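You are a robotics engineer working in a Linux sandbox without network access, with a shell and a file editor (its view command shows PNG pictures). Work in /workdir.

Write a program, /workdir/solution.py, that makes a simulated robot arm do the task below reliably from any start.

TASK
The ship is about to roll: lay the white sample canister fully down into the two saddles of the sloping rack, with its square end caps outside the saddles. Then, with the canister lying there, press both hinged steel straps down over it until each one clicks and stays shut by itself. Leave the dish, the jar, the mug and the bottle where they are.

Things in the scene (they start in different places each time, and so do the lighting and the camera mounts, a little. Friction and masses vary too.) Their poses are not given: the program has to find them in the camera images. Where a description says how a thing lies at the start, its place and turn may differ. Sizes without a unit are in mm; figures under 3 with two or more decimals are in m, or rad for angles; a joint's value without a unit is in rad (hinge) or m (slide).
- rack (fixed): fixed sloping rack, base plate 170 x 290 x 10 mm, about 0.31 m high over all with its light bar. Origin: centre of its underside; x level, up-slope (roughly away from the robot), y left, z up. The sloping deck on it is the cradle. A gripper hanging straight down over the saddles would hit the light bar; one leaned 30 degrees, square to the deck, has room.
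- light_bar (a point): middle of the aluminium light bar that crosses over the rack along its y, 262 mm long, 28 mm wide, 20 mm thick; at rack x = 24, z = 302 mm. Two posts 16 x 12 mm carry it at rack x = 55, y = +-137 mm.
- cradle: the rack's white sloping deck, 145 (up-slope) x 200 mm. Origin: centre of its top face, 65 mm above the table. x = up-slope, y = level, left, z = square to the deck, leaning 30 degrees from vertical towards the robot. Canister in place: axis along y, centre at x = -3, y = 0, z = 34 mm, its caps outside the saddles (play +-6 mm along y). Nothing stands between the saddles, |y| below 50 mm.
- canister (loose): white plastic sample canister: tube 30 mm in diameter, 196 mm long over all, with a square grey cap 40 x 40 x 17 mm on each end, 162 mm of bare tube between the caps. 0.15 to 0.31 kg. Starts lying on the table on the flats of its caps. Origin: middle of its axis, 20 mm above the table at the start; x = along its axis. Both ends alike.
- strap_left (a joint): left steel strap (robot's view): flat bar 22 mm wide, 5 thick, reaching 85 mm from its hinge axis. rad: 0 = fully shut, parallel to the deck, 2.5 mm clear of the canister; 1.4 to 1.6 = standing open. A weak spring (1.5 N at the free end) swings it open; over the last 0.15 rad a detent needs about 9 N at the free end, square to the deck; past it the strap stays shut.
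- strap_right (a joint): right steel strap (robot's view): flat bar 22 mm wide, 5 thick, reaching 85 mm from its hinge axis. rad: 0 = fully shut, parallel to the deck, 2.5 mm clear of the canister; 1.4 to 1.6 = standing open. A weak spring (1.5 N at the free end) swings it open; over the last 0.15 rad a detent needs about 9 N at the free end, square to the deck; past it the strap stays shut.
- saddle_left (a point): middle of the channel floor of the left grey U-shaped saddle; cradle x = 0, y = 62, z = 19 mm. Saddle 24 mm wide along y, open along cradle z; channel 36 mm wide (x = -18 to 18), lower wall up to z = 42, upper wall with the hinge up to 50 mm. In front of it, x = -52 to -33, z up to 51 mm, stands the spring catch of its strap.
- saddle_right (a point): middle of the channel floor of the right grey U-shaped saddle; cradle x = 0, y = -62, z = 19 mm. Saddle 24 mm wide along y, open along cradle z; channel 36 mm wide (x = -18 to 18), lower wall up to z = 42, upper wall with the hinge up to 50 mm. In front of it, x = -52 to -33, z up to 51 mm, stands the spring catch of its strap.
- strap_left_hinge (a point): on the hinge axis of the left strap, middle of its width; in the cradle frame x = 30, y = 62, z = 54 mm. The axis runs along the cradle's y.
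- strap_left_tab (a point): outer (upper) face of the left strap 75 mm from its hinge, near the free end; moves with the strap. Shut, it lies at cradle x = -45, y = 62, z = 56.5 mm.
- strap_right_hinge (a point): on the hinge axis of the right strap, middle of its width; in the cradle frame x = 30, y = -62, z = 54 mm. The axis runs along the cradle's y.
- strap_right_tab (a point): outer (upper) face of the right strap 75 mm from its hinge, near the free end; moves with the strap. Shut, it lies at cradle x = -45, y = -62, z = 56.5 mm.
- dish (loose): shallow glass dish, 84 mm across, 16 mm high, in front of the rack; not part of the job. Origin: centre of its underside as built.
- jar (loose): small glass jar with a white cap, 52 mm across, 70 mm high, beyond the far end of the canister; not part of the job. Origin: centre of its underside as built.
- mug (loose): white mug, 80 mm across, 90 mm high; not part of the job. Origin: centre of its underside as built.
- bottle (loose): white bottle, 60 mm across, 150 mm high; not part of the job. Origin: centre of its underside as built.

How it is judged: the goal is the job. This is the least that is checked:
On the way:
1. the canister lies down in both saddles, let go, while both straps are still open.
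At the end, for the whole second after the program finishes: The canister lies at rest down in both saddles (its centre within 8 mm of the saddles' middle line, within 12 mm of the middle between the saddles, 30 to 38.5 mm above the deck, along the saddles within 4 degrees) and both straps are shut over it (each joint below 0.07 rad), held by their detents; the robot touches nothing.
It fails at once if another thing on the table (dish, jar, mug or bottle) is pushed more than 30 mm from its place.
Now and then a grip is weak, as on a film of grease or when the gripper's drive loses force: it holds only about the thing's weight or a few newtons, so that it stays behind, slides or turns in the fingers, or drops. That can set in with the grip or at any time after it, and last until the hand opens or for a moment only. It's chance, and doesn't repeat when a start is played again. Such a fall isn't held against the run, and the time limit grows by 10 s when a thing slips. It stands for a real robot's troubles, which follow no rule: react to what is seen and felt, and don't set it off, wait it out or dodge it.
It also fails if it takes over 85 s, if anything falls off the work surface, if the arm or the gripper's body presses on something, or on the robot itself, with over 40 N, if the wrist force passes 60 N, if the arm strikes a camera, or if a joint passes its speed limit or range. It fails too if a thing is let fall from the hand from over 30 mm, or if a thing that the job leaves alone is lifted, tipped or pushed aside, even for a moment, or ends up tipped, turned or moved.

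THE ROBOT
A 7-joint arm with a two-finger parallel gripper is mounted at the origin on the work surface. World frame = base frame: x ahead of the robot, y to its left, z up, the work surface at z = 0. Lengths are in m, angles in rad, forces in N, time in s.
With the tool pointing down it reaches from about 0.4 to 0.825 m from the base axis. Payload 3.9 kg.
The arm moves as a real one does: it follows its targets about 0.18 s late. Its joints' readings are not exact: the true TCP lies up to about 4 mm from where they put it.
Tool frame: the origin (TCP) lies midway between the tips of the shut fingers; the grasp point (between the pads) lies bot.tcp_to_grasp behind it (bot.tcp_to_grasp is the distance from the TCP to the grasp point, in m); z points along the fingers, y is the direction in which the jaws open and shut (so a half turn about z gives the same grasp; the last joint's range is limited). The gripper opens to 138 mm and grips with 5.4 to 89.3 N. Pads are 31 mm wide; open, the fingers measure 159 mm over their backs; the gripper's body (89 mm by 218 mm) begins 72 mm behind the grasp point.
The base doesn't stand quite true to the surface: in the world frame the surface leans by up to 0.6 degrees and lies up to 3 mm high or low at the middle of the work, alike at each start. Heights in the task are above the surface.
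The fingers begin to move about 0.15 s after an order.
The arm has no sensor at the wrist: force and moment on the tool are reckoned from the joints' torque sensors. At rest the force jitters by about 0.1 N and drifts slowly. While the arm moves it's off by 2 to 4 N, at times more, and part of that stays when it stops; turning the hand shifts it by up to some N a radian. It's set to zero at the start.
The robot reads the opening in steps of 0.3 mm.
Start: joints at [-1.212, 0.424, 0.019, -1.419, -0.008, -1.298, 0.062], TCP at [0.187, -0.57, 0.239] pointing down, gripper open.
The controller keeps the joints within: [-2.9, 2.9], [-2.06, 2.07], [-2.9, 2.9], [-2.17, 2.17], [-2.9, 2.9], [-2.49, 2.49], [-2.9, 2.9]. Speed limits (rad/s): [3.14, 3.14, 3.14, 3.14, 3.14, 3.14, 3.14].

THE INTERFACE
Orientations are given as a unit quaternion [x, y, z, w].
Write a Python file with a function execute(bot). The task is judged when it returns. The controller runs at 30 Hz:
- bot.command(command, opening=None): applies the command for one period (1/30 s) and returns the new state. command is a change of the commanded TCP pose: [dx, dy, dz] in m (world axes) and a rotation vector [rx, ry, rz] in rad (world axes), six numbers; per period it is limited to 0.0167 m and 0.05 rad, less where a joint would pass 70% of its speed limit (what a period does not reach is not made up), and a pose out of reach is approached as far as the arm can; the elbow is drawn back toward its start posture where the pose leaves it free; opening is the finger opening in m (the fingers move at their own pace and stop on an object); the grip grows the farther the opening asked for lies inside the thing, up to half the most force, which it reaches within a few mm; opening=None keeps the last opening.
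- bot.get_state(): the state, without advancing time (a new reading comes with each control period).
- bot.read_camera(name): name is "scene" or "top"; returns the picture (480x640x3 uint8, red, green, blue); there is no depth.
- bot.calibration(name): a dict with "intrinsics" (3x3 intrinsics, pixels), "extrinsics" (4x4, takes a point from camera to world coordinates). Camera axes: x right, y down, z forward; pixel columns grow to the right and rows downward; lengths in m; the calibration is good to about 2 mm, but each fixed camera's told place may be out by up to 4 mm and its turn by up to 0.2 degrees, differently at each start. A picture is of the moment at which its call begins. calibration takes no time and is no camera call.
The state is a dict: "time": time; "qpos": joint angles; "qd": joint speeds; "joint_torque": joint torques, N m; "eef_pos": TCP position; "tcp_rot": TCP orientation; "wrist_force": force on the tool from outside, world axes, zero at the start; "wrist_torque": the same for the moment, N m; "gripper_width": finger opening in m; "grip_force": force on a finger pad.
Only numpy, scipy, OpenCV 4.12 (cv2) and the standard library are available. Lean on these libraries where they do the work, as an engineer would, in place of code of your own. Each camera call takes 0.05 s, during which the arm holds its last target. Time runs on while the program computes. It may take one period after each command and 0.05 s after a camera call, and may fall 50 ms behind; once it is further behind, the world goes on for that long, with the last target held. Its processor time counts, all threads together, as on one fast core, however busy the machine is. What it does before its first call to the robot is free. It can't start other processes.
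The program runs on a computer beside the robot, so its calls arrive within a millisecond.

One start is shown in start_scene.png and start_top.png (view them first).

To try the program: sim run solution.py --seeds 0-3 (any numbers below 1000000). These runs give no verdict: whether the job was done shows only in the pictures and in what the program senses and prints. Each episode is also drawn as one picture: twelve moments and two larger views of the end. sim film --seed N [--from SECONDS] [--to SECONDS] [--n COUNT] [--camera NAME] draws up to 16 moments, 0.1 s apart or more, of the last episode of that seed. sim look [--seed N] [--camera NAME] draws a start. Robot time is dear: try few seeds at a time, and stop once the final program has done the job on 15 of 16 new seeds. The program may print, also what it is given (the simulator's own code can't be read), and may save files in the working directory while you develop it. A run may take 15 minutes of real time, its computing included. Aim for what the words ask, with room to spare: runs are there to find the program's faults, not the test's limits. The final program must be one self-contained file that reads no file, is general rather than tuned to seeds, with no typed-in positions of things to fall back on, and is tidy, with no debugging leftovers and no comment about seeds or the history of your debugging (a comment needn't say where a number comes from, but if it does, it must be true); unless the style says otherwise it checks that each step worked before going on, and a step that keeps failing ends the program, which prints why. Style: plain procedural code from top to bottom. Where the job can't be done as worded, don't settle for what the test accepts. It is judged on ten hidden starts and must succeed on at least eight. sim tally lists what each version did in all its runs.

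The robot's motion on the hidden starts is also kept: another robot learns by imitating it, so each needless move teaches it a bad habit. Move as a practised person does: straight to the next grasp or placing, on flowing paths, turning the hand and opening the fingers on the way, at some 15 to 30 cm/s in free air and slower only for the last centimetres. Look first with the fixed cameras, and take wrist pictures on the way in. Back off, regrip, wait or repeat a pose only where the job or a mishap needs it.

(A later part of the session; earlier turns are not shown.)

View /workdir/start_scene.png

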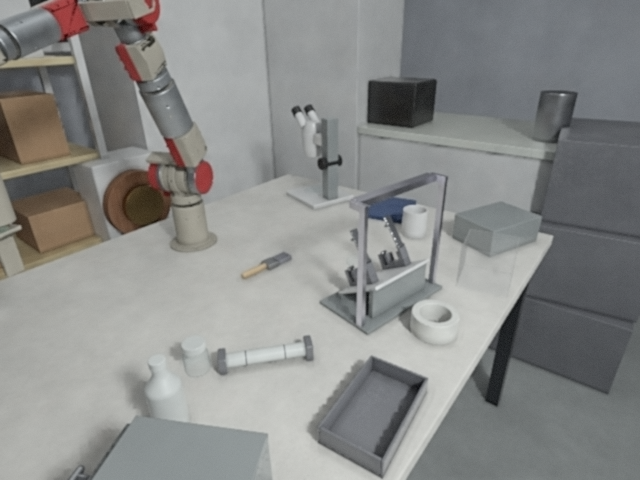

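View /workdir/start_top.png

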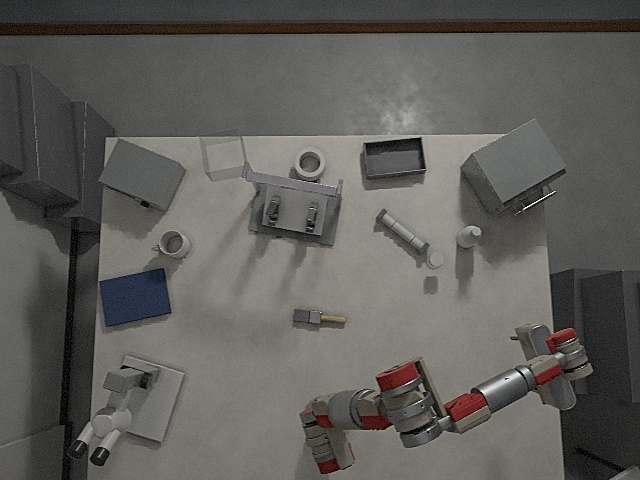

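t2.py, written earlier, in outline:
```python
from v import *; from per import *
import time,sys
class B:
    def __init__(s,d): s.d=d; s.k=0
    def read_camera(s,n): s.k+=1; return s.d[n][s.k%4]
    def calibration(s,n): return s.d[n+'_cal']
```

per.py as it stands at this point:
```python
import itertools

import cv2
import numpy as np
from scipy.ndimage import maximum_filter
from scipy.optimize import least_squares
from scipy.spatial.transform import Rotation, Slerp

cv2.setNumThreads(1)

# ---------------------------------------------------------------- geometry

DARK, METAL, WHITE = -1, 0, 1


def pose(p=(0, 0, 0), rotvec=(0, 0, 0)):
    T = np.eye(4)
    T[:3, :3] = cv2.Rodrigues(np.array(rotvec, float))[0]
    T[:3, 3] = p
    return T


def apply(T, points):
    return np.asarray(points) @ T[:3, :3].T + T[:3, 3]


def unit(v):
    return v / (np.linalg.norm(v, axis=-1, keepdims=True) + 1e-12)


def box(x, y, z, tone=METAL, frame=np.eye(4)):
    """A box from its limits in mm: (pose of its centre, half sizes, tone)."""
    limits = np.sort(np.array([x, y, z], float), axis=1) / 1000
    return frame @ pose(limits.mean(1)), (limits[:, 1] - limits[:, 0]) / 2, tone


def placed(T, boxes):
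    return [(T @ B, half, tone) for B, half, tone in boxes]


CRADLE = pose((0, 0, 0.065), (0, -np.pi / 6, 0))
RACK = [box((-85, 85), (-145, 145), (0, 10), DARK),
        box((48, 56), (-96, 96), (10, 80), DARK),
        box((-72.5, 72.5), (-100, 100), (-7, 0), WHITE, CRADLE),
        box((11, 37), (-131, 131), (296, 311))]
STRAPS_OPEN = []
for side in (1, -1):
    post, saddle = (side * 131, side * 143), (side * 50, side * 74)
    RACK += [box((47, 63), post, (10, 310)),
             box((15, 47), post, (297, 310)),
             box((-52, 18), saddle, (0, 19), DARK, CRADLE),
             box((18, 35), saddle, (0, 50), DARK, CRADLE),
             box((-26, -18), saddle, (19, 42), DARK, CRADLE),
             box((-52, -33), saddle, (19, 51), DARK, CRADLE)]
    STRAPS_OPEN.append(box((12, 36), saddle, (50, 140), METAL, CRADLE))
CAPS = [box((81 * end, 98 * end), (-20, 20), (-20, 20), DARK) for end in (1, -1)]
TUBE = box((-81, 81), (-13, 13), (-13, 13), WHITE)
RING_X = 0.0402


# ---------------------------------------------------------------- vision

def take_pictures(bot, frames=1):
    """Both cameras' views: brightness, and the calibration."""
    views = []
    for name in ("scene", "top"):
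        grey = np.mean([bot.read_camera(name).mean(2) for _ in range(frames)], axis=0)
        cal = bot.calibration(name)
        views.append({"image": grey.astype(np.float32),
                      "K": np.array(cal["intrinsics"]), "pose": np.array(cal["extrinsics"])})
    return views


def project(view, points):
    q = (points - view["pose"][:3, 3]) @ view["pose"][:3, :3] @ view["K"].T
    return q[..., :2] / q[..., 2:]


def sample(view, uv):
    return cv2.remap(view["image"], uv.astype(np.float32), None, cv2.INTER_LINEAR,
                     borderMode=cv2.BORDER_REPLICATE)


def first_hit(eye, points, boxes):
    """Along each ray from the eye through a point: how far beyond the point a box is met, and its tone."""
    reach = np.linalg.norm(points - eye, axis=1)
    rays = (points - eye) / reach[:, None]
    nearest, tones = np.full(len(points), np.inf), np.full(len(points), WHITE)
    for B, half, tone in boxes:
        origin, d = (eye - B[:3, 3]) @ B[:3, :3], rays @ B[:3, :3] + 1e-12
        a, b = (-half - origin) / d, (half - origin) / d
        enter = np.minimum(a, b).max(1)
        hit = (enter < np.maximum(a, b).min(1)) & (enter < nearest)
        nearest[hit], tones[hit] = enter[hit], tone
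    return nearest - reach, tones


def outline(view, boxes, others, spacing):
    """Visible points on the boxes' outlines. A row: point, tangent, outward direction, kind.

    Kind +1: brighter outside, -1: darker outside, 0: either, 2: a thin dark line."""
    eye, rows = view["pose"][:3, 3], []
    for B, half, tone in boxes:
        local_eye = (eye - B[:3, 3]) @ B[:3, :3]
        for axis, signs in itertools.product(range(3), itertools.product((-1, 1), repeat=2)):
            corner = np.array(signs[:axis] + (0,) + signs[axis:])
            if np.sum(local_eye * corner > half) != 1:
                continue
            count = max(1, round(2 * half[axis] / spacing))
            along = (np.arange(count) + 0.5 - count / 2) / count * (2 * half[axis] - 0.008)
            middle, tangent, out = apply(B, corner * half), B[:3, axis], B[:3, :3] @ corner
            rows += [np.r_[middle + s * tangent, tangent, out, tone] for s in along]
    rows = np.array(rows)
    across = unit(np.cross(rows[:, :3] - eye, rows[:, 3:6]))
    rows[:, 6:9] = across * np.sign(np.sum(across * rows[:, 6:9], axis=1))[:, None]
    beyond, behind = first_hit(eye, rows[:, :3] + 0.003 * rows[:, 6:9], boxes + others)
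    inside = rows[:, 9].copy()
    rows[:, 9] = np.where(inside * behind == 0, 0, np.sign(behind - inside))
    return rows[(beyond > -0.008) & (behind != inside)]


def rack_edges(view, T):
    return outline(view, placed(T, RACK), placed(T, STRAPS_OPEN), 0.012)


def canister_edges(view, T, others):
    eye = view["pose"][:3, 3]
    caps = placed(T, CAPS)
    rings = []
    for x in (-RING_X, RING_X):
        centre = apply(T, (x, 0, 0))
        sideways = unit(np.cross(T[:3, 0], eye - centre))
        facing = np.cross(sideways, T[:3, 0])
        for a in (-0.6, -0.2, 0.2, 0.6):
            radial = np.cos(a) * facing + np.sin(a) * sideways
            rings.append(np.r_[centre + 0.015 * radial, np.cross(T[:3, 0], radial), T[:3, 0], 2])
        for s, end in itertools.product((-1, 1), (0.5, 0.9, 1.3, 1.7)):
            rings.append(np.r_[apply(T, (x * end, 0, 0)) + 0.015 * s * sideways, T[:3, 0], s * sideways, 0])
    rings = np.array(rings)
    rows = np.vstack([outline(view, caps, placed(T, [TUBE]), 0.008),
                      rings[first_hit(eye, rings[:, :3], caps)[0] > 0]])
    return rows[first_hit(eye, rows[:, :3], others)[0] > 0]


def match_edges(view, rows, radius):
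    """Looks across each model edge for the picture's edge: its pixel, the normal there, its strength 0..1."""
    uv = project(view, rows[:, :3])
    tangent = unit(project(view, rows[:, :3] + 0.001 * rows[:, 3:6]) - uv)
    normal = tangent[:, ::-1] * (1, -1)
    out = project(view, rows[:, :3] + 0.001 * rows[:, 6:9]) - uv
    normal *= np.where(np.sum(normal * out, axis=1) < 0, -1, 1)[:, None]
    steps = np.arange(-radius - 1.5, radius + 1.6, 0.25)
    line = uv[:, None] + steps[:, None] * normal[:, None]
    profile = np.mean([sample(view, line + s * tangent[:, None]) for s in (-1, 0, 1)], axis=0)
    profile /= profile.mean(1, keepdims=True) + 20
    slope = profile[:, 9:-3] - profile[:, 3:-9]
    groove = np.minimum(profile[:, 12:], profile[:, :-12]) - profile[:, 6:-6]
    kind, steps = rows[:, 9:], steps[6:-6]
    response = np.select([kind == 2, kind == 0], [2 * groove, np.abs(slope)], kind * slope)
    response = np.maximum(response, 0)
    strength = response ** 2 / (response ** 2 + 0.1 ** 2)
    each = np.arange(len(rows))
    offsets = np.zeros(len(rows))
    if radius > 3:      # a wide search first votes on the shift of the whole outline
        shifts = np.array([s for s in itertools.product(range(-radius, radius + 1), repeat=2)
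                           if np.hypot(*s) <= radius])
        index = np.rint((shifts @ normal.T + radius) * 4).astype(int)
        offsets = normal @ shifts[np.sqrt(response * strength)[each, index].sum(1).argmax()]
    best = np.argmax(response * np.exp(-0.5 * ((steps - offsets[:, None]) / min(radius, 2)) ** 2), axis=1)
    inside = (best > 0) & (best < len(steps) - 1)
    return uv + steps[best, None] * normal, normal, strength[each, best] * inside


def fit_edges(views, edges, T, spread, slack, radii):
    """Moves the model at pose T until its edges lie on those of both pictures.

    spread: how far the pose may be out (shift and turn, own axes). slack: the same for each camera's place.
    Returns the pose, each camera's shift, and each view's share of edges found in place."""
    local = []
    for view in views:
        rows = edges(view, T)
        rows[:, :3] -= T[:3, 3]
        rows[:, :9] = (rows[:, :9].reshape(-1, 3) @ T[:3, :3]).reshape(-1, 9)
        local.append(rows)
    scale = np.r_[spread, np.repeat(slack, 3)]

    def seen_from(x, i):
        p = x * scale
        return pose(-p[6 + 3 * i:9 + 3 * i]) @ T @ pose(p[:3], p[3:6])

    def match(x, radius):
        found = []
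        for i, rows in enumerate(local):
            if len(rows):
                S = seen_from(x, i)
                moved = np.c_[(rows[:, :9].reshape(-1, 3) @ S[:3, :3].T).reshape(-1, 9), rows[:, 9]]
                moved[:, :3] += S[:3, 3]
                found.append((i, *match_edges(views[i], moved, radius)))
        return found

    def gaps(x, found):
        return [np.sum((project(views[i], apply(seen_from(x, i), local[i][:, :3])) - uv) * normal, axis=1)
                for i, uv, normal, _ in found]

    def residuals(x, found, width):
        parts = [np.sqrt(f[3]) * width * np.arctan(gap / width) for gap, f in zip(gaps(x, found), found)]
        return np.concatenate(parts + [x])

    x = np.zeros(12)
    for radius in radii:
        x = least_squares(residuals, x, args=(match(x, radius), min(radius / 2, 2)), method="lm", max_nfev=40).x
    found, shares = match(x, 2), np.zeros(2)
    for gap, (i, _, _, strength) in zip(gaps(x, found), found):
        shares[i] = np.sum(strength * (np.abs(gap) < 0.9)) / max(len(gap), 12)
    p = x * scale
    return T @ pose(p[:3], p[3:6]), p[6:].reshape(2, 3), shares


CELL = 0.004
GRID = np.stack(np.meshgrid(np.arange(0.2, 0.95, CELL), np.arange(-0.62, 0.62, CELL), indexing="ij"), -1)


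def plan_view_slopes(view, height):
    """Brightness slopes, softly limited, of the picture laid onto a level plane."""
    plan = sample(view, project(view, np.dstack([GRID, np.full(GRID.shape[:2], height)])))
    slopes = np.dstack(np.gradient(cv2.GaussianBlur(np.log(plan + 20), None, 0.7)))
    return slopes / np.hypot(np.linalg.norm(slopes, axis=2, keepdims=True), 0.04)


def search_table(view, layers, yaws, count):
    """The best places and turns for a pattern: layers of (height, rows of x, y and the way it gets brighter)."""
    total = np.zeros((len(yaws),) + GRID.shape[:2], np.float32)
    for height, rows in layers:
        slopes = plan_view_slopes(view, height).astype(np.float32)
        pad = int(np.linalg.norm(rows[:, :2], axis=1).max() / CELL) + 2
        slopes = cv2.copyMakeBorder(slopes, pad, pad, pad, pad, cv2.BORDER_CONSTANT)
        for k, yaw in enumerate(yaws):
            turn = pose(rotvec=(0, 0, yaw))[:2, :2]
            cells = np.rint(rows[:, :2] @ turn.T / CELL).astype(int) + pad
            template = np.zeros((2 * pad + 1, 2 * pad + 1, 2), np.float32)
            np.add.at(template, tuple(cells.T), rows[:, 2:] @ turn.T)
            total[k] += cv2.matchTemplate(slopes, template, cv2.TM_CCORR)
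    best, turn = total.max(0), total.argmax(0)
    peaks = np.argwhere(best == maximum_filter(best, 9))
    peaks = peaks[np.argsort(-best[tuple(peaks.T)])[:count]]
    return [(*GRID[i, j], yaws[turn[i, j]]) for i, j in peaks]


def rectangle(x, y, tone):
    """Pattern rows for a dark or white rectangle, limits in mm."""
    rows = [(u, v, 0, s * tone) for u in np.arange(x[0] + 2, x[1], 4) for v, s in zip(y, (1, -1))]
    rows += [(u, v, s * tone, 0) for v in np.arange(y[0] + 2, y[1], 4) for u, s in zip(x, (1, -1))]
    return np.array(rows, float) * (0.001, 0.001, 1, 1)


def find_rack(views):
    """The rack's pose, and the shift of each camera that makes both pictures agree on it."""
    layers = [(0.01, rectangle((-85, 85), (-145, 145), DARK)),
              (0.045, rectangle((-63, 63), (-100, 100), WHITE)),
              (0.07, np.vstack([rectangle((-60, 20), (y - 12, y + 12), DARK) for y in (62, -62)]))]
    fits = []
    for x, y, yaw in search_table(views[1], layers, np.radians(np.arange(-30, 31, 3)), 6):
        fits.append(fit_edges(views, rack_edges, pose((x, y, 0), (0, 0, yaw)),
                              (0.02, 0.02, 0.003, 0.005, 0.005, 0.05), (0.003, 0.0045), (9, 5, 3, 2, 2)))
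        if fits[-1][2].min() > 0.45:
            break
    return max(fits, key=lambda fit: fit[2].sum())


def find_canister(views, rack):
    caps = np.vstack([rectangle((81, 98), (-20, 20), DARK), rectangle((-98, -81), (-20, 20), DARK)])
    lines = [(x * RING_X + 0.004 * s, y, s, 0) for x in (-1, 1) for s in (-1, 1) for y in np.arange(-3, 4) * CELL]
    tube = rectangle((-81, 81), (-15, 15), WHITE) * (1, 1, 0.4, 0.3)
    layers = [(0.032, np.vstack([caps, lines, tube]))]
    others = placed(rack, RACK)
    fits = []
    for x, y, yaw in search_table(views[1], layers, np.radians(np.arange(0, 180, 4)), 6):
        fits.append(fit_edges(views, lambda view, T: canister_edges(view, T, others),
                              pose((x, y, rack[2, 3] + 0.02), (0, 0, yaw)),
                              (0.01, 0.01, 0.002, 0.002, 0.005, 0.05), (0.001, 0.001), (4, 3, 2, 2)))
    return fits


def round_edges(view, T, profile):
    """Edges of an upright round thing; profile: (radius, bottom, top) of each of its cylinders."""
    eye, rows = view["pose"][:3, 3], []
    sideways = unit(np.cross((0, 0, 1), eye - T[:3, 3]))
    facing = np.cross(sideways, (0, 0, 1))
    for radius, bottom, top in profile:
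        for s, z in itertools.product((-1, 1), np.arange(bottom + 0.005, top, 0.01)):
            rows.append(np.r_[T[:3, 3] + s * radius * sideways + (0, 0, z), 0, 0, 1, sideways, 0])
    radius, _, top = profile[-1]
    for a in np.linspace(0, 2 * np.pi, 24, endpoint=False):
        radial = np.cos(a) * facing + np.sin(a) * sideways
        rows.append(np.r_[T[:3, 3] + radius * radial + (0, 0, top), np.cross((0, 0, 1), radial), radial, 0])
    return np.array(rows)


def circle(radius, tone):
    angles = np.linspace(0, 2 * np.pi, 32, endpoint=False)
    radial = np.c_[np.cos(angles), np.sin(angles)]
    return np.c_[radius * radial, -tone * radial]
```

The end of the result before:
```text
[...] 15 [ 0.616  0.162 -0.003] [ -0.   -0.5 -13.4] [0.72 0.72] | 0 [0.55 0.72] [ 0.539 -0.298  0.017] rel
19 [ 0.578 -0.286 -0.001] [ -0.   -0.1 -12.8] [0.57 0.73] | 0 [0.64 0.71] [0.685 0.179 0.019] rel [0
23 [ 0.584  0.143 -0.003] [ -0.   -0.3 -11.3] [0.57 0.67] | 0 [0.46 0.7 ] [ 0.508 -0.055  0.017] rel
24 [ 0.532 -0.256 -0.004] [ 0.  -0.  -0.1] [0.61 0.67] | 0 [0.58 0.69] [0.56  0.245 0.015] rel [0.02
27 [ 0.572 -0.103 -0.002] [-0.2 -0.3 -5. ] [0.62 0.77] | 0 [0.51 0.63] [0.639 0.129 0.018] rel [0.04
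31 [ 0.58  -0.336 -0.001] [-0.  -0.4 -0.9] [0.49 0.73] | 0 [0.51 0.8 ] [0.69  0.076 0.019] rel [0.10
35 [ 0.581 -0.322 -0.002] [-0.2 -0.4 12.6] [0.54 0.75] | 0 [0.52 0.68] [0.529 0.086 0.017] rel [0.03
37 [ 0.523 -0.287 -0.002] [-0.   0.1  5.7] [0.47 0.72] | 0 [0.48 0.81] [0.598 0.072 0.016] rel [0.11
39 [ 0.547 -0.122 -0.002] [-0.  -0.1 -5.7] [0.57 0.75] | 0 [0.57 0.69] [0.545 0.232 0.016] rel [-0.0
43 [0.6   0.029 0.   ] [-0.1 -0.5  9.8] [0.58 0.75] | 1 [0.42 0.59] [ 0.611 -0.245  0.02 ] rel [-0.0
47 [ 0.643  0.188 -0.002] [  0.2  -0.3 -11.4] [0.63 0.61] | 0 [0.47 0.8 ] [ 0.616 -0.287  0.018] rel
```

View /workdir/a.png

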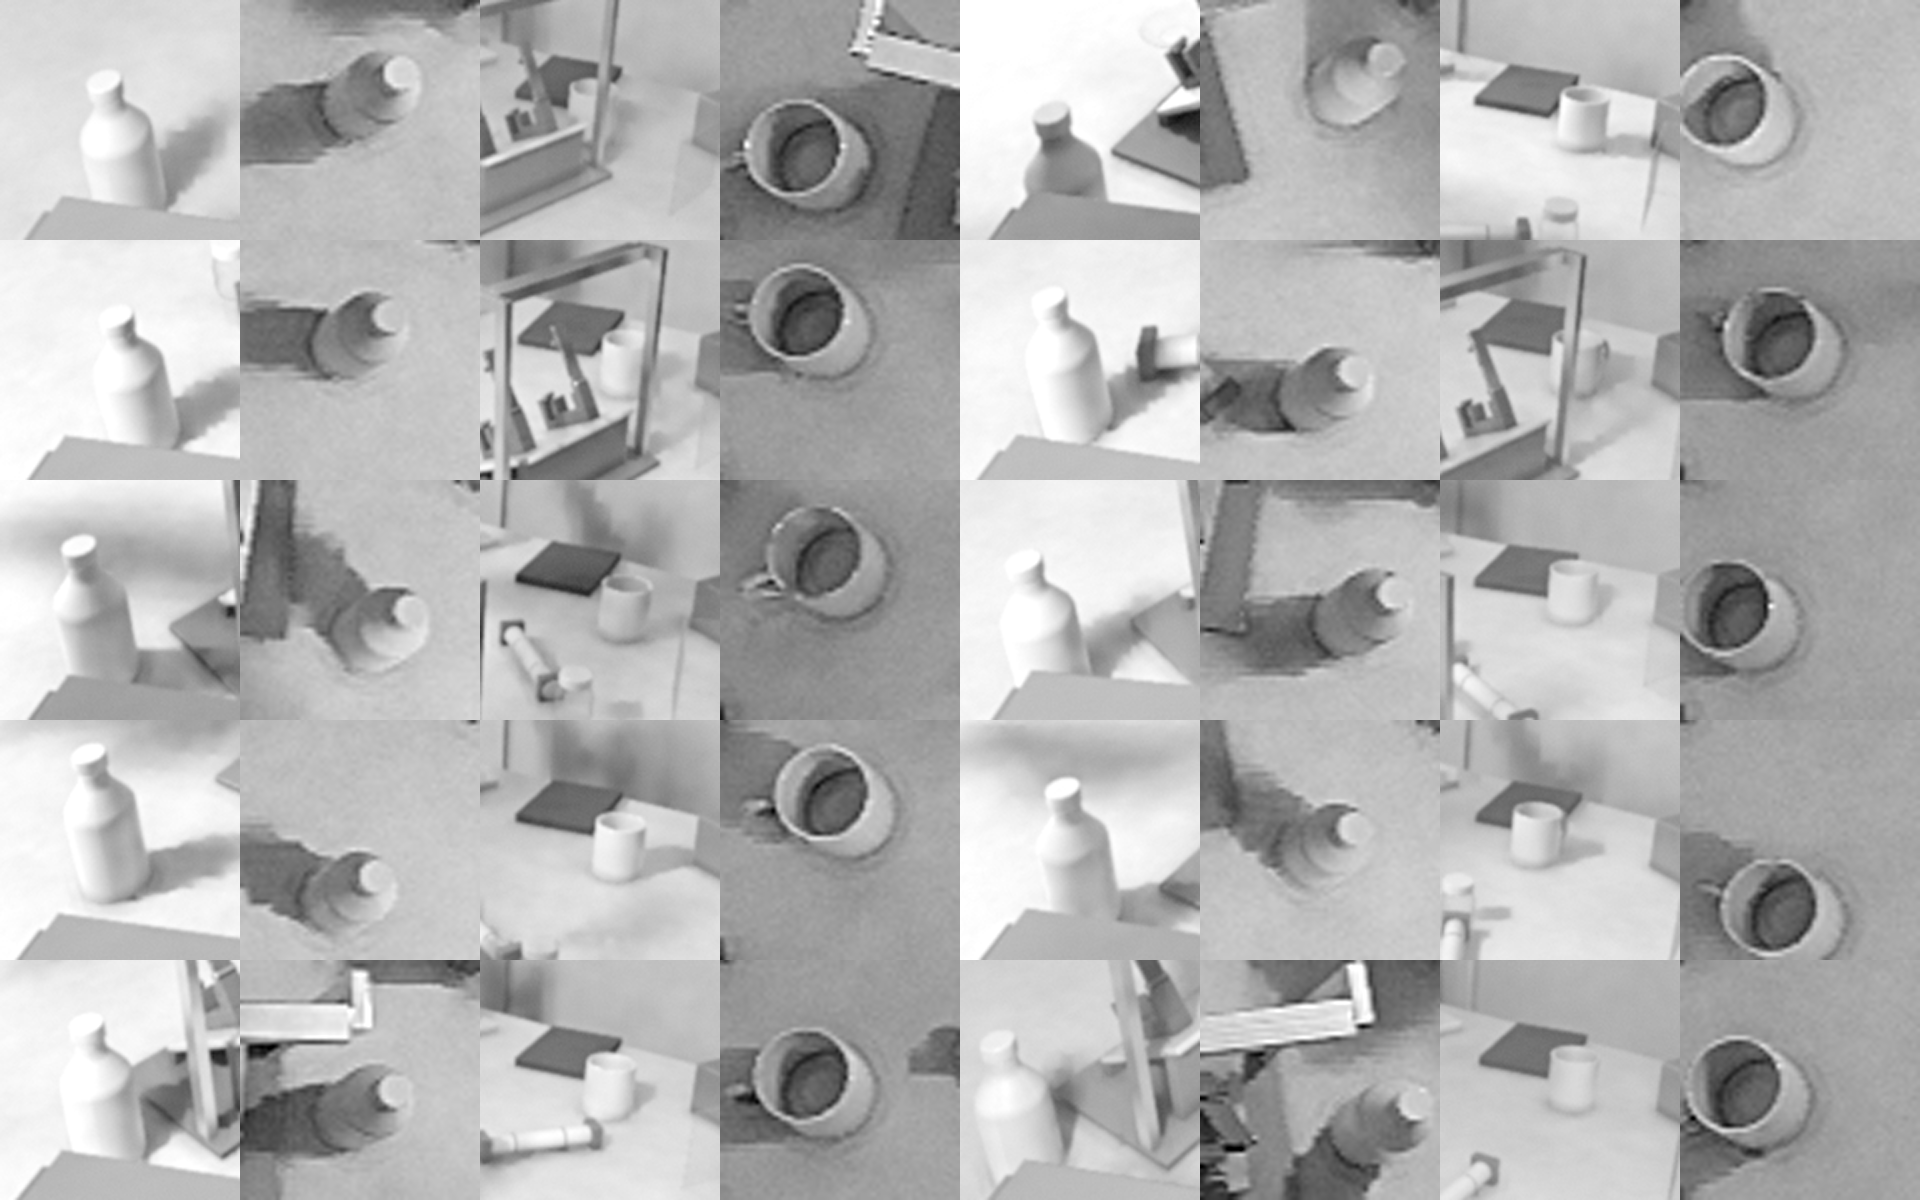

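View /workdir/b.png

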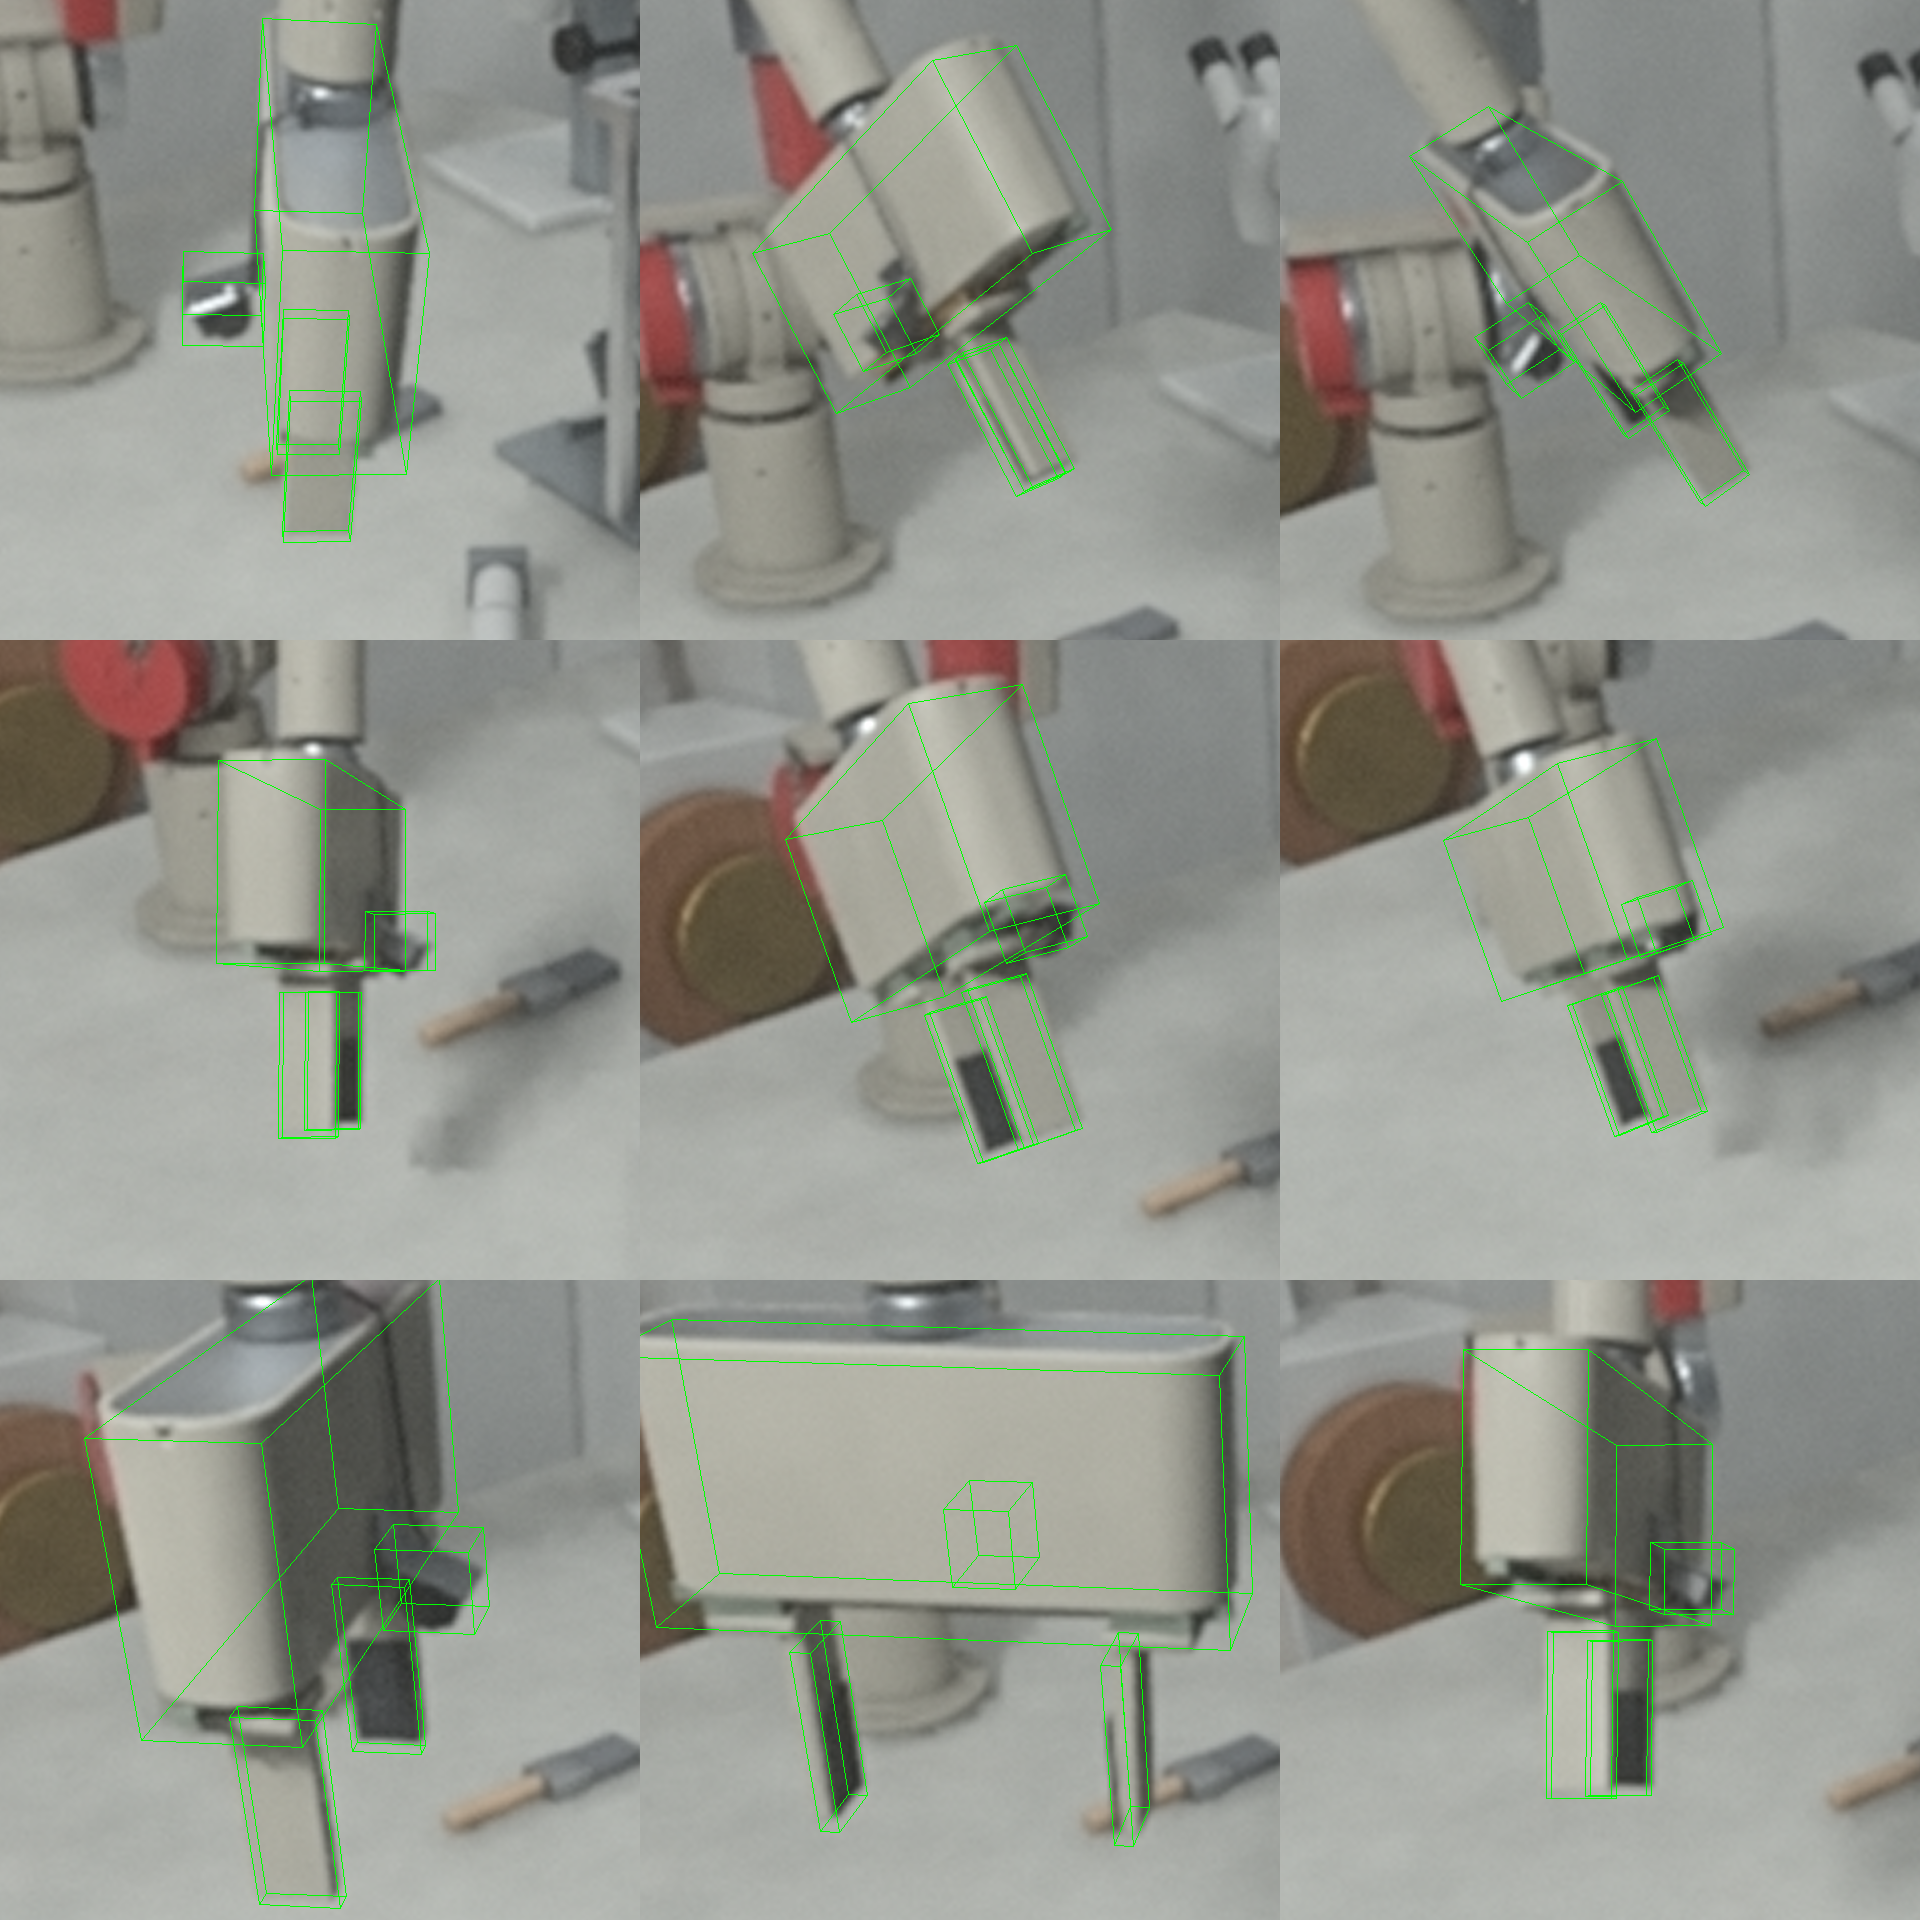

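```bash
cd /workdir; cat >> per.py <<'E'


def find_round(views, table, profile, lid, count=12):
    """Where an upright round thing stands; lid: radius and tone of the circle it shows from above."""
    best, best_score = None, -1
    for x, y, _ in search_table(views[1], [(table + profile[-1][2], circle(*lid))], [0], count):
        T, score = pose((x, y, table)), 1
        for view in views:
            rows = round_edges(view, T, profile)
            uv, _, strength = match_edges(view, rows, 3)
            score *= np.mean(np.sqrt(strength) * (np.linalg.norm(uv - project(view, rows[:, :3]), axis=1) < 1.3))
        S.append((round(score,2),round(x,3),round(y,3)))
        if score > best_score:
            best, best_score = T, score
    return best
S=[]
BOTTLE = [(0.03, 0, 0.1), (0.012, 0.122, 0.136), (0.014, 0.136, 0.15)]
MUG = [(0.04, 0, 0.09)]
JAR = [(0.026, 0, 0.07)]
E
cat > t6.py <<'E'
from t2 import *
import pickle
out=[]
for i,d in enumerate(D):
    V=take_pictures(B(d),2); R,sh,q=find_rack(V)
    for v,s in zip(V,sh): v['pose'][:3,3]+=s
    r=[]
    for prof,lid in ((BOTTLE,(.014,1)),(MUG,(.036,-1)),(JAR,(.026,1))):
        S.clear(); find_round(V,R[2,3],prof,lid,20); k=np.argsort([-s[0] for s in S]); r.append('%2d %.2f %.2f (%.2f %5.2f)'%(k[0],S[k[0]][0],S[k[1]][0],*S[k[0]][1:]))
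    print(i,' | '.join(r))
for f in ('kin0','kin'):
    log=pickle.load(open(f'd/{f}.pkl','rb'))[0]
    P=np.array([l[0]['eef_pos'] for l in log]);C=np.array([l[1] for l in log]); P=P-(P[-1]-C[-1])
    for dl in range(0,5):
      for a in (.3,.4,.5,.7,1):
        y=C[0].copy();e=[]
        for k in range(len(C)):
            y+=a*(C[max(k-dl,0)]-y); e.append(P[k]-y)
        e=np.linalg.norm(e,axis=1)[20:]
        if np.sqrt(np.mean(e**2))<.003: print(f,dl,a,np.sqrt(np.mean(e**2)),e.max())
E
OMP_NUM_THREADS=1 python3 t6.py
```

```text
0 11 0.42 0.32 (0.57 -0.46) |  1 0.41 0.19 (0.54  0.44) |  1 0.37 0.20 (0.67 -0.23)
1  8 0.47 0.28 (0.59 -0.49) |  1 0.26 0.20 (0.58  0.47) | 19 0.34 0.28 (0.50 -0.18)
2  1 0.27 0.23 (0.60  0.12) |  1 0.28 0.19 (0.60  0.45) |  0 0.22 0.17 (0.46 -0.25)
3  4 0.47 0.28 (0.58 -0.48) |  1 0.46 0.16 (0.56  0.42) |  0 0.44 0.26 (0.65  0.16)
4 15 0.24 0.23 (0.88 -0.33) |  1 0.34 0.13 (0.58  0.44) |  2 0.26 0.20 (0.56  0.42)
5  1 0.35 0.34 (0.57 -0.16) |  1 0.37 0.13 (0.60  0.43) | 18 0.33 0.25 (0.61 -0.34)
6  0 0.29 0.26 (0.55 -0.46) |  1 0.32 0.16 (0.56  0.42) | 13 0.25 0.20 (0.45  0.11)
7  8 0.29 0.28 (0.58 -0.16) |  1 0.22 0.20 (0.56  0.47) | 17 0.31 0.27 (0.60 -0.34)
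8 11 0.27 0.21 (0.63  0.16) |  1 0.41 0.20 (0.56  0.50) |  5 0.23 0.17 (0.56  0.25)
9 14 0.25 0.23 (0.48 -0.05) |  1 0.28 0.22 (0.60  0.42) | 13 0.32 0.26 (0.48 -0.12)
10  3 0.45 0.27 (0.59 -0.44) |  1 0.45 0.19 (0.53  0.45) |  0 0.26 0.24 (0.59 -0.04)
11 16 0.26 0.24 (0.60  0.32) |  1 0.51 0.18 (0.56  0.48) |  0 0.27 0.27 (0.54  0.46)
12  0 0.32 0.20 (0.49 -0.18) |  1 0.27 0.12 (0.62  0.47) |  0 0.38 0.27 (0.60  0.12)
13 16 0.37 0.25 (0.57 -0.44) |  1 0.26 0.18 (0.57  0.43) |  0 0.37 0.34 (0.64  0.34)
14  7 0.28 0.24 (0.60  0.03) |  1 0.30 0.18 (0.51  0.43) |  0 0.25 0.25 (0.54  0.16)
15 16 0.28 0.21 (0.59  0.24) |  1 0.31 0.21 (0.54  0.46) | 15 0.24 0.23 (0.65  0.32)
16  2 0.29 0.29 (0.50 -0.39) |  1 0.46 0.18 (0.58  0.48) |  0 0.21 0.20 (0.56  0.32)
17 17 0.30 0.26 (0.57 -0.46) |  1 0.33 0.30 (0.55  0.40) |  2 0.23 0.22 (0.53  0.39)
18 14 0.37 0.27 (0.51 -0.17) |  1 0.31 0.24 (0.55  0.46) |  6 0.28 0.23 (0.49 -0.34)
19  1 0.42 0.21 (0.54 -0.49) | 16 0.25 0.23 (0.54 -0.32) |  7 0.24 0.18 (0.57 -0.37)
20 18 0.41 0.31 (0.54 -0.49) |  1 0.27 0.19 (0.56  0.42) |  0 0.23 0.23 (0.52 -0.17)
21 14 0.29 0.24 (0.54  0.18) |  6 0.32 0.21 (0.61  0.49) |  4 0.37 0.27 (0.58  0.36)
22  0 0.33 0.25 (0.60 -0.46) |  1 0.31 0.15 (0.57  0.48) |  1 0.39 0.33 (0.56 -0.14)
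23  0 0.49 0.34 (0.56 -0.41) |  1 0.40 0.30 (0.54  0.45) |  3 0.37 0.30 (0.53  0.13)
24  6 0.29 0.27 (0.55 -0.33) | 11 0.22 0.21 (0.52 -0.31) |  0 0.29 0.24 (0.48  0.13)
25 16 0.46 0.34 (0.54 -0.45) |  1 0.46 0.21 (0.54  0.47) | 17 0.34 0.29 (0.56  0.16)
26  3 0.29 0.27 (0.54 -0.16) |  1 0.25 0.15 (0.58  0.47) |  1 0.24 0.23 (0.64 -0.23)
27  9 0.40 0.15 (0.55 -0.48) |  1 0.23 0.18 (0.60  0.43) |  2 0.34 0.26 (0.56 -0.18)
28 17 0.35 0.32 (0.55  0.12) |  1 0.31 0.18 (0.58  0.46) | 12 0.25 0.19 (0.64 -0.28)
29 15 0.41 0.26 (0.55 -0.48) |  1 0.27 0.22 (0.56  0.44) |  0 0.28 0.18 (0.50  0.20)
30 14 0.41 0.31 (0.59  0.26) |  1 0.37 0.16 (0.52  0.46) | 15 0.35 0.33 (0.57  0.17)
31  9 0.44 0.31 (0.42 -0.55) |  1 0.36 0.29 (0.56  0.49) |  1 0.33 0.24 (0.74 -0.05)
32  3 0.32 0.23 (0.63 -0.30) |  1 0.34 0.21 (0.57  0.46) | 16 0.18 0.15 (0.63 -0.20)
33  2 0.43 0.26 (0.58 -0.47) |  1 0.24 0.18 (0.53  0.45) |  0 0.18 0.18 (0.73  0.27)
34  9 0.36 0.27 (0.52 -0.44) |  1 0.19 0.12 (0.55  0.42) |  0 0.32 0.24 (0.59  0.19)
35  4 0.30 0.29 (0.50 -0.24) |  1 0.35 0.21 (0.53  0.44) |  1 0.25 0.20 (0.57 -0.34)
36 17 0.37 0.17 (0.46  0.24) |  1 0.33 0.19 (0.54  0.44) |  3 0.27 0.23 (0.53  0.44)
37  3 0.35 0.22 (0.52 -0.50) |  1 0.34 0.15 (0.56  0.46) |  3 0.30 0.25 (0.60 -0.07)
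38  2 0.25 0.20 (0.50  0.21) |  1 0.27 0.19 (0.52  0.42) |  9 0.38 0.26 (0.53  0.11)
39 14 0.37 0.24 (0.51 -0.47) |  1 0.40 0.19 (0.54  0.46) |  3 0.26 0.24 (0.53 -0.20)
40  0 0.28 0.25 (0.55 -0.45) |  1 0.29 0.19 (0.53  0.40) |  2 0.23 0.22 (0.61 -0.32)
41 13 0.21 0.20 (0.60  0.36) |  1 0.39 0.21 (0.56  0.51) |  0 0.32 0.24 (0.60 -0.33)
42  0 0.36 0.32 (0.54 -0.11) |  1 0.29 0.19 (0.54  0.45) |  0 0.41 0.34 (0.64 -0.13)
43 12 0.26 0.24 (0.60 -0.06) |  1 0.28 0.15 (0.54  0.40) |  6 0.20 0.20 (0.55  0.05)
44 14 0.39 0.23 (0.58 -0.45) |  1 0.40 0.21 (0.56  0.47) |  2 0.30 0.28 (0.54  0.45)
45  0 0.35 0.28 (0.57 -0.46) |  1 0.35 0.13 (0.57  0.44) |  2 0.28 0.24 (0.54 -0.31)
46  0 0.26 0.25 (0.59  0.20) |  1 0.29 0.12 (0.55  0.44) |  6 0.23 0.21 (0.50  0.59)
47  0 0.51 0.34 (0.53 -0.49) |  1 0.27 0.23 (0.59  0.49) |  0 0.34 0.22 (0.49 -0.35)
kin 4 0.4 0.00290677807552066 0.0072724972547338965
```

```bash
cd /workdir; python3 - <<'E'
s=open('per.py').read()
s=s[:s.index("def round_edges")]+'''def find_round(views, profile, spots):
    """The spot at which the outline of an upright round thing (radius and height, bottom to top) fits best."""
    score = np.ones(len(spots))
    for view in views:
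        smooth = cv2.GaussianBlur(np.log(view["image"] + 20), None, 1.0)
        slope = cv2.Sobel(smooth, -1, 1, 0) + 1j * cv2.Sobel(smooth, -1, 0, 1)
        grain = slope ** 2 / (np.abs(slope) ** 2 + 0.06 ** 2)
        sideways = unit(np.cross((0, 0, 1), view["pose"][:3, 3] - spots))
        facing = np.cross(sideways, (0, 0, 1))
        rim = [profile[-1][0] * (np.cos(a) * facing + np.sin(a) * sideways) + (0, 0, profile[-1][1])
               for a in np.linspace(0, 2 * np.pi, 13)]
        flanks = [[s * radius * sideways + (0, 0, z) for radius, z in profile] for s in (1, -1)]
        total = []
        for line in [rim] + flanks:
            uv = project(view, spots + np.array(line))
            along = np.diff(uv[..., 0] + 1j * uv[..., 1], axis=0)
            u, v = np.clip(np.rint((uv[1:] + uv[:-1]) / 2), 0, (639, 479)).astype(int).transpose(2, 0, 1)
            total.append(-np.real(grain[v, u] * np.conj(along) / along))
        score *= np.maximum(np.vstack(total).mean(0), 0) + 0.05
    S[:]=[score]
    return spots[score.argmax()]
S=[]
BOTTLE = [(0.03, z) for z in np.linspace(0.01, 0.1, 6)] + [(0.021, 0.112), (0.012, 0.124), (0.012, 0.136), (0.014, 0.15)]
MUG = [(0.04, z) for z in np.linspace(0.005, 0.09, 5)]
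JAR = [(0.026, z) for z in (0.05, 0.07)]
'''
open('per.py','w').write(s)
s=open('t6.py').read()
a=s.index("    for prof,lid");b=s.index("    print(i,' |")
s=s[:a]+'''    C=max(find_canister(V,R),key=lambda f:f[2].sum())[0]; G=GRID.reshape(-1,2); G=np.c_[G,G[:,0]*0+R[2,3]]
    L=np.abs(apply(np.linalg.inv(R),G)); G=G[((L[:,0]>.1)|(L[:,1]>.16))&(G[:,0]>.36)&(G[:,0]<.84)]
    L=np.abs(apply(np.linalg.inv(C),G)); J=G[(np.hypot(L[:,0]-.14,L[:,1])<.05)]; G=G[G[:,0]<.75]; t=time.process_time()
    for prof,sp in ((BOTTLE,G),(MUG,G),(JAR,J)):
        p=find_round(V,prof,sp); r.append('%.2f %.2f (%.2f %5.2f)'%(S[0].max(),S[0][np.linalg.norm(sp-p,axis=1)>.03].max(),*p[:2]))
    r.append(str(apply(np.linalg.inv(C),p).round(3)[:2])+' %.2f'%(time.process_time()-t))
'''+s[b:]
s=s.replace("range(0,5)","range(2,7)").replace("<.003","<.004")
open('t6.py','w').write(s)
E
OMP_NUM_THREADS=1 python3 t6.py
```

```text
0 0.40 0.16 (0.57 -0.47) | 0.31 0.27 (0.54  0.45) | 0.45 0.22 (0.67 -0.23) | [-0.142  0.015] 0.21
1 0.29 0.12 (0.59 -0.49) | 0.53 0.18 (0.59  0.48) | 0.28 0.11 (0.71  0.15) | [0.134 0.003] 0.18
2 0.22 0.15 (0.57 -0.46) | 0.47 0.21 (0.60  0.46) | 0.25 0.08 (0.46 -0.25) | [0.136 0.006] 0.20
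3 0.39 0.12 (0.57 -0.48) | 0.64 0.16 (0.56  0.42) | 0.43 0.18 (0.65  0.16) | [0.136 0.018] 0.18
4 0.31 0.15 (0.53 -0.46) | 0.27 0.19 (0.58  0.45) | 0.17 0.15 (0.69 -0.23) | [ 0.127 -0.014] 0.22
5 0.29 0.15 (0.53 -0.47) | 0.34 0.17 (0.60  0.44) | 0.27 0.12 (0.67  0.16) | [-0.137 -0.012] 0.24
6 0.29 0.16 (0.55 -0.46) | 0.48 0.19 (0.56  0.42) | 0.23 0.18 (0.68 -0.17) | [-0.14  -0.002] 0.17
7 0.42 0.10 (0.54 -0.49) | 0.50 0.20 (0.56  0.48) | 0.09 0.09 (0.72  0.03) | [-0.155  0.036] 0.18
8 0.28 0.10 (0.55 -0.45) | 0.32 0.16 (0.56  0.50) | 0.13 0.04 (0.55  0.00) | [0.138 0.006] 0.17
9 0.22 0.12 (0.50 -0.44) | 0.59 0.21 (0.60  0.43) | 0.15 0.11 (0.68  0.06) | [-0.142 -0.013] 0.18
10 0.47 0.14 (0.59 -0.44) | 0.31 0.17 (0.53  0.46) | 0.46 0.13 (0.59 -0.04) | [0.138 0.02 ] 0.19
11 0.18 0.14 (0.57 -0.47) | 0.51 0.20 (0.56  0.47) | 0.18 0.08 (0.49 -0.35) | [-0.135 -0.005] 0.20
12 0.31 0.11 (0.44 -0.54) | 0.42 0.19 (0.62  0.47) | 0.43 0.12 (0.60  0.12) | [-0.139  0.008] 0.18
13 0.25 0.11 (0.57 -0.44) | 0.41 0.22 (0.57  0.43) | 0.36 0.18 (0.64  0.33) | [ 0.134 -0.009] 0.17
14 0.15 0.13 (0.55 -0.46) | 0.63 0.17 (0.51  0.44) | 0.31 0.24 (0.54  0.17) | [0.135 0.001] 0.18
15 0.21 0.11 (0.60 -0.52) | 0.39 0.28 (0.54  0.46) | 0.33 0.06 (0.58 -0.42) | [-0.128 -0.012] 0.17
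16 0.12 0.10 (0.56 -0.14) | 0.39 0.18 (0.58  0.47) | 0.30 0.08 (0.56  0.32) | [0.138 0.019] 0.18
17 0.32 0.13 (0.57 -0.46) | 0.43 0.20 (0.55  0.41) | 0.15 0.11 (0.52 -0.39) | [-0.181  0.006] 0.18
18 0.22 0.14 (0.54 -0.50) | 0.48 0.18 (0.55  0.47) | 0.27 0.09 (0.49  0.14) | [-0.141  0.023] 0.19
19 0.46 0.10 (0.54 -0.49) | 0.52 0.30 (0.52  0.45) | 0.31 0.05 (0.81  0.23) | [0.137 0.003] 0.18
20 0.37 0.20 (0.54 -0.49) | 0.50 0.25 (0.56  0.43) | 0.24 0.11 (0.75  0.16) | [0.124 0.008] 0.19
21 0.26 0.12 (0.52 -0.42) | 0.20 0.20 (0.50 -0.35) | 0.22 0.06 (0.60  0.02) | [0.138 0.003] 0.18
22 0.32 0.13 (0.60 -0.46) | 0.56 0.23 (0.57  0.49) | 0.28 0.07 (0.56  0.06) | [0.132 0.013] 0.22
23 0.59 0.09 (0.56 -0.41) | 0.62 0.21 (0.53  0.46) | 0.50 0.13 (0.63 -0.10) | [-0.132  0.008] 0.20
24 0.41 0.11 (0.53 -0.46) | 0.57 0.19 (0.57  0.44) | 0.59 0.10 (0.48  0.13) | [-0.139 -0.005] 0.18
25 0.20 0.10 (0.54 -0.45) | 0.48 0.20 (0.54  0.47) | 0.45 0.28 (0.40 -0.16) | [-0.137 -0.003] 0.17
26 0.23 0.12 (0.56 -0.44) | 0.43 0.19 (0.58  0.47) | 0.29 0.08 (0.64 -0.23) | [-0.134  0.016] 0.17
27 0.49 0.14 (0.55 -0.48) | 0.58 0.19 (0.60  0.44) | 0.27 0.05 (0.50  0.16) | [ 0.143 -0.002] 0.16
28 0.20 0.17 (0.62 -0.41) | 0.44 0.17 (0.58  0.47) | 0.32 0.09 (0.64 -0.28) | [-0.141  0.003] 0.17
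29 0.38 0.15 (0.55 -0.48) | 0.30 0.18 (0.56  0.44) | 0.22 0.09 (0.54 -0.33) | [-0.142  0.013] 0.18
30 0.27 0.12 (0.58 -0.45) | 0.32 0.24 (0.53  0.47) | 0.18 0.13 (0.49 -0.02) | [0.14  0.011] 0.19
31 0.54 0.13 (0.42 -0.55) | 0.59 0.21 (0.56  0.49) | 0.44 0.15 (0.74 -0.06) | [-0.139  0.019] 0.19
32 0.19 0.09 (0.57 -0.48) | 0.53 0.17 (0.57  0.46) | 0.14 0.12 (0.59  0.22) | [ 0.127 -0.002] 0.19
33 0.54 0.11 (0.57 -0.47) | 0.64 0.25 (0.53  0.46) | 0.33 0.12 (0.73  0.27) | [0.133 0.007] 0.20
34 0.43 0.13 (0.52 -0.44) | 0.46 0.16 (0.56  0.44) | 0.30 0.06 (0.54 -0.29) | [-0.143 -0.022] 0.21
35 0.20 0.07 (0.41 -0.56) | 0.66 0.18 (0.53  0.44) | 0.13 0.06 (0.57 -0.05) | [-0.14   0.018] 0.22
36 0.33 0.15 (0.51 -0.50) | 0.43 0.15 (0.55  0.46) | 0.25 0.08 (0.57 -0.35) | [-0.138  0.011] 0.20
37 0.44 0.12 (0.52 -0.50) | 0.44 0.23 (0.56  0.47) | 0.28 0.08 (0.60 -0.07) | [-0.14   0.013] 0.20
38 0.14 0.13 (0.56 -0.48) | 0.40 0.22 (0.53  0.43) | 0.26 0.09 (0.74 -0.08) | [ 0.135 -0.009] 0.20
39 0.39 0.10 (0.52 -0.47) | 0.54 0.21 (0.54  0.46) | 0.53 0.13 (0.57  0.36) | [ 0.13  -0.003] 0.20
40 0.31 0.14 (0.55 -0.46) | 0.45 0.41 (0.52  0.41) | 0.28 0.13 (0.80  0.12) | [ 0.135 -0.01 ] 0.20
41 0.34 0.15 (0.56 -0.47) | 0.41 0.23 (0.56  0.51) | 0.54 0.10 (0.60 -0.33) | [-0.137 -0.017] 0.20
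42 0.31 0.09 (0.58 -0.43) | 0.43 0.22 (0.53  0.46) | 0.41 0.08 (0.64 -0.13) | [-0.135  0.011] 0.18
43 0.18 0.17 (0.55 -0.44) | 0.51 0.14 (0.53  0.40) | 0.19 0.11 (0.68 -0.36) | [-0.131  0.028] 0.20
44 0.38 0.16 (0.58 -0.45) | 0.51 0.18 (0.56  0.47) | 0.35 0.09 (0.54 -0.19) | [ 0.144 -0.019] 0.22
45 0.41 0.10 (0.57 -0.46) | 0.61 0.25 (0.57  0.45) | 0.48 0.05 (0.54 -0.32) | [-0.147  0.003] 0.19
46 0.29 0.12 (0.58 -0.48) | 0.49 0.19 (0.55  0.45) | 0.33 0.09 (0.68 -0.20) | [-0.144 -0.007] 0.19
47 0.58 0.12 (0.53 -0.49) | 0.44 0.20 (0.59  0.49) | 0.56 0.05 (0.49 -0.35) | [-0.14   0.001] 0.21
kin 3 0.3 0.003017220411460916 0.007341461472350851
kin 4 0.3 0.003682071968837994 0.011486364643981443
kin 4 0.4 0.00290677807552066 0.0072724972547338965
kin 4 0.5 0.0034134401412506473 0.008257569363513503
kin 5 0.5 0.003166452212905111 0.008366852655225031
kin 5 0.7 0.0029418343703109828 0.007546773910116939
kin 5 1 0.003419551927049936 0.008380323116929428
kin 6 0.7 0.00390206690432439 0.011420082783456633
kin 6 1 0.003177276628776727 0.00811790263964512
```

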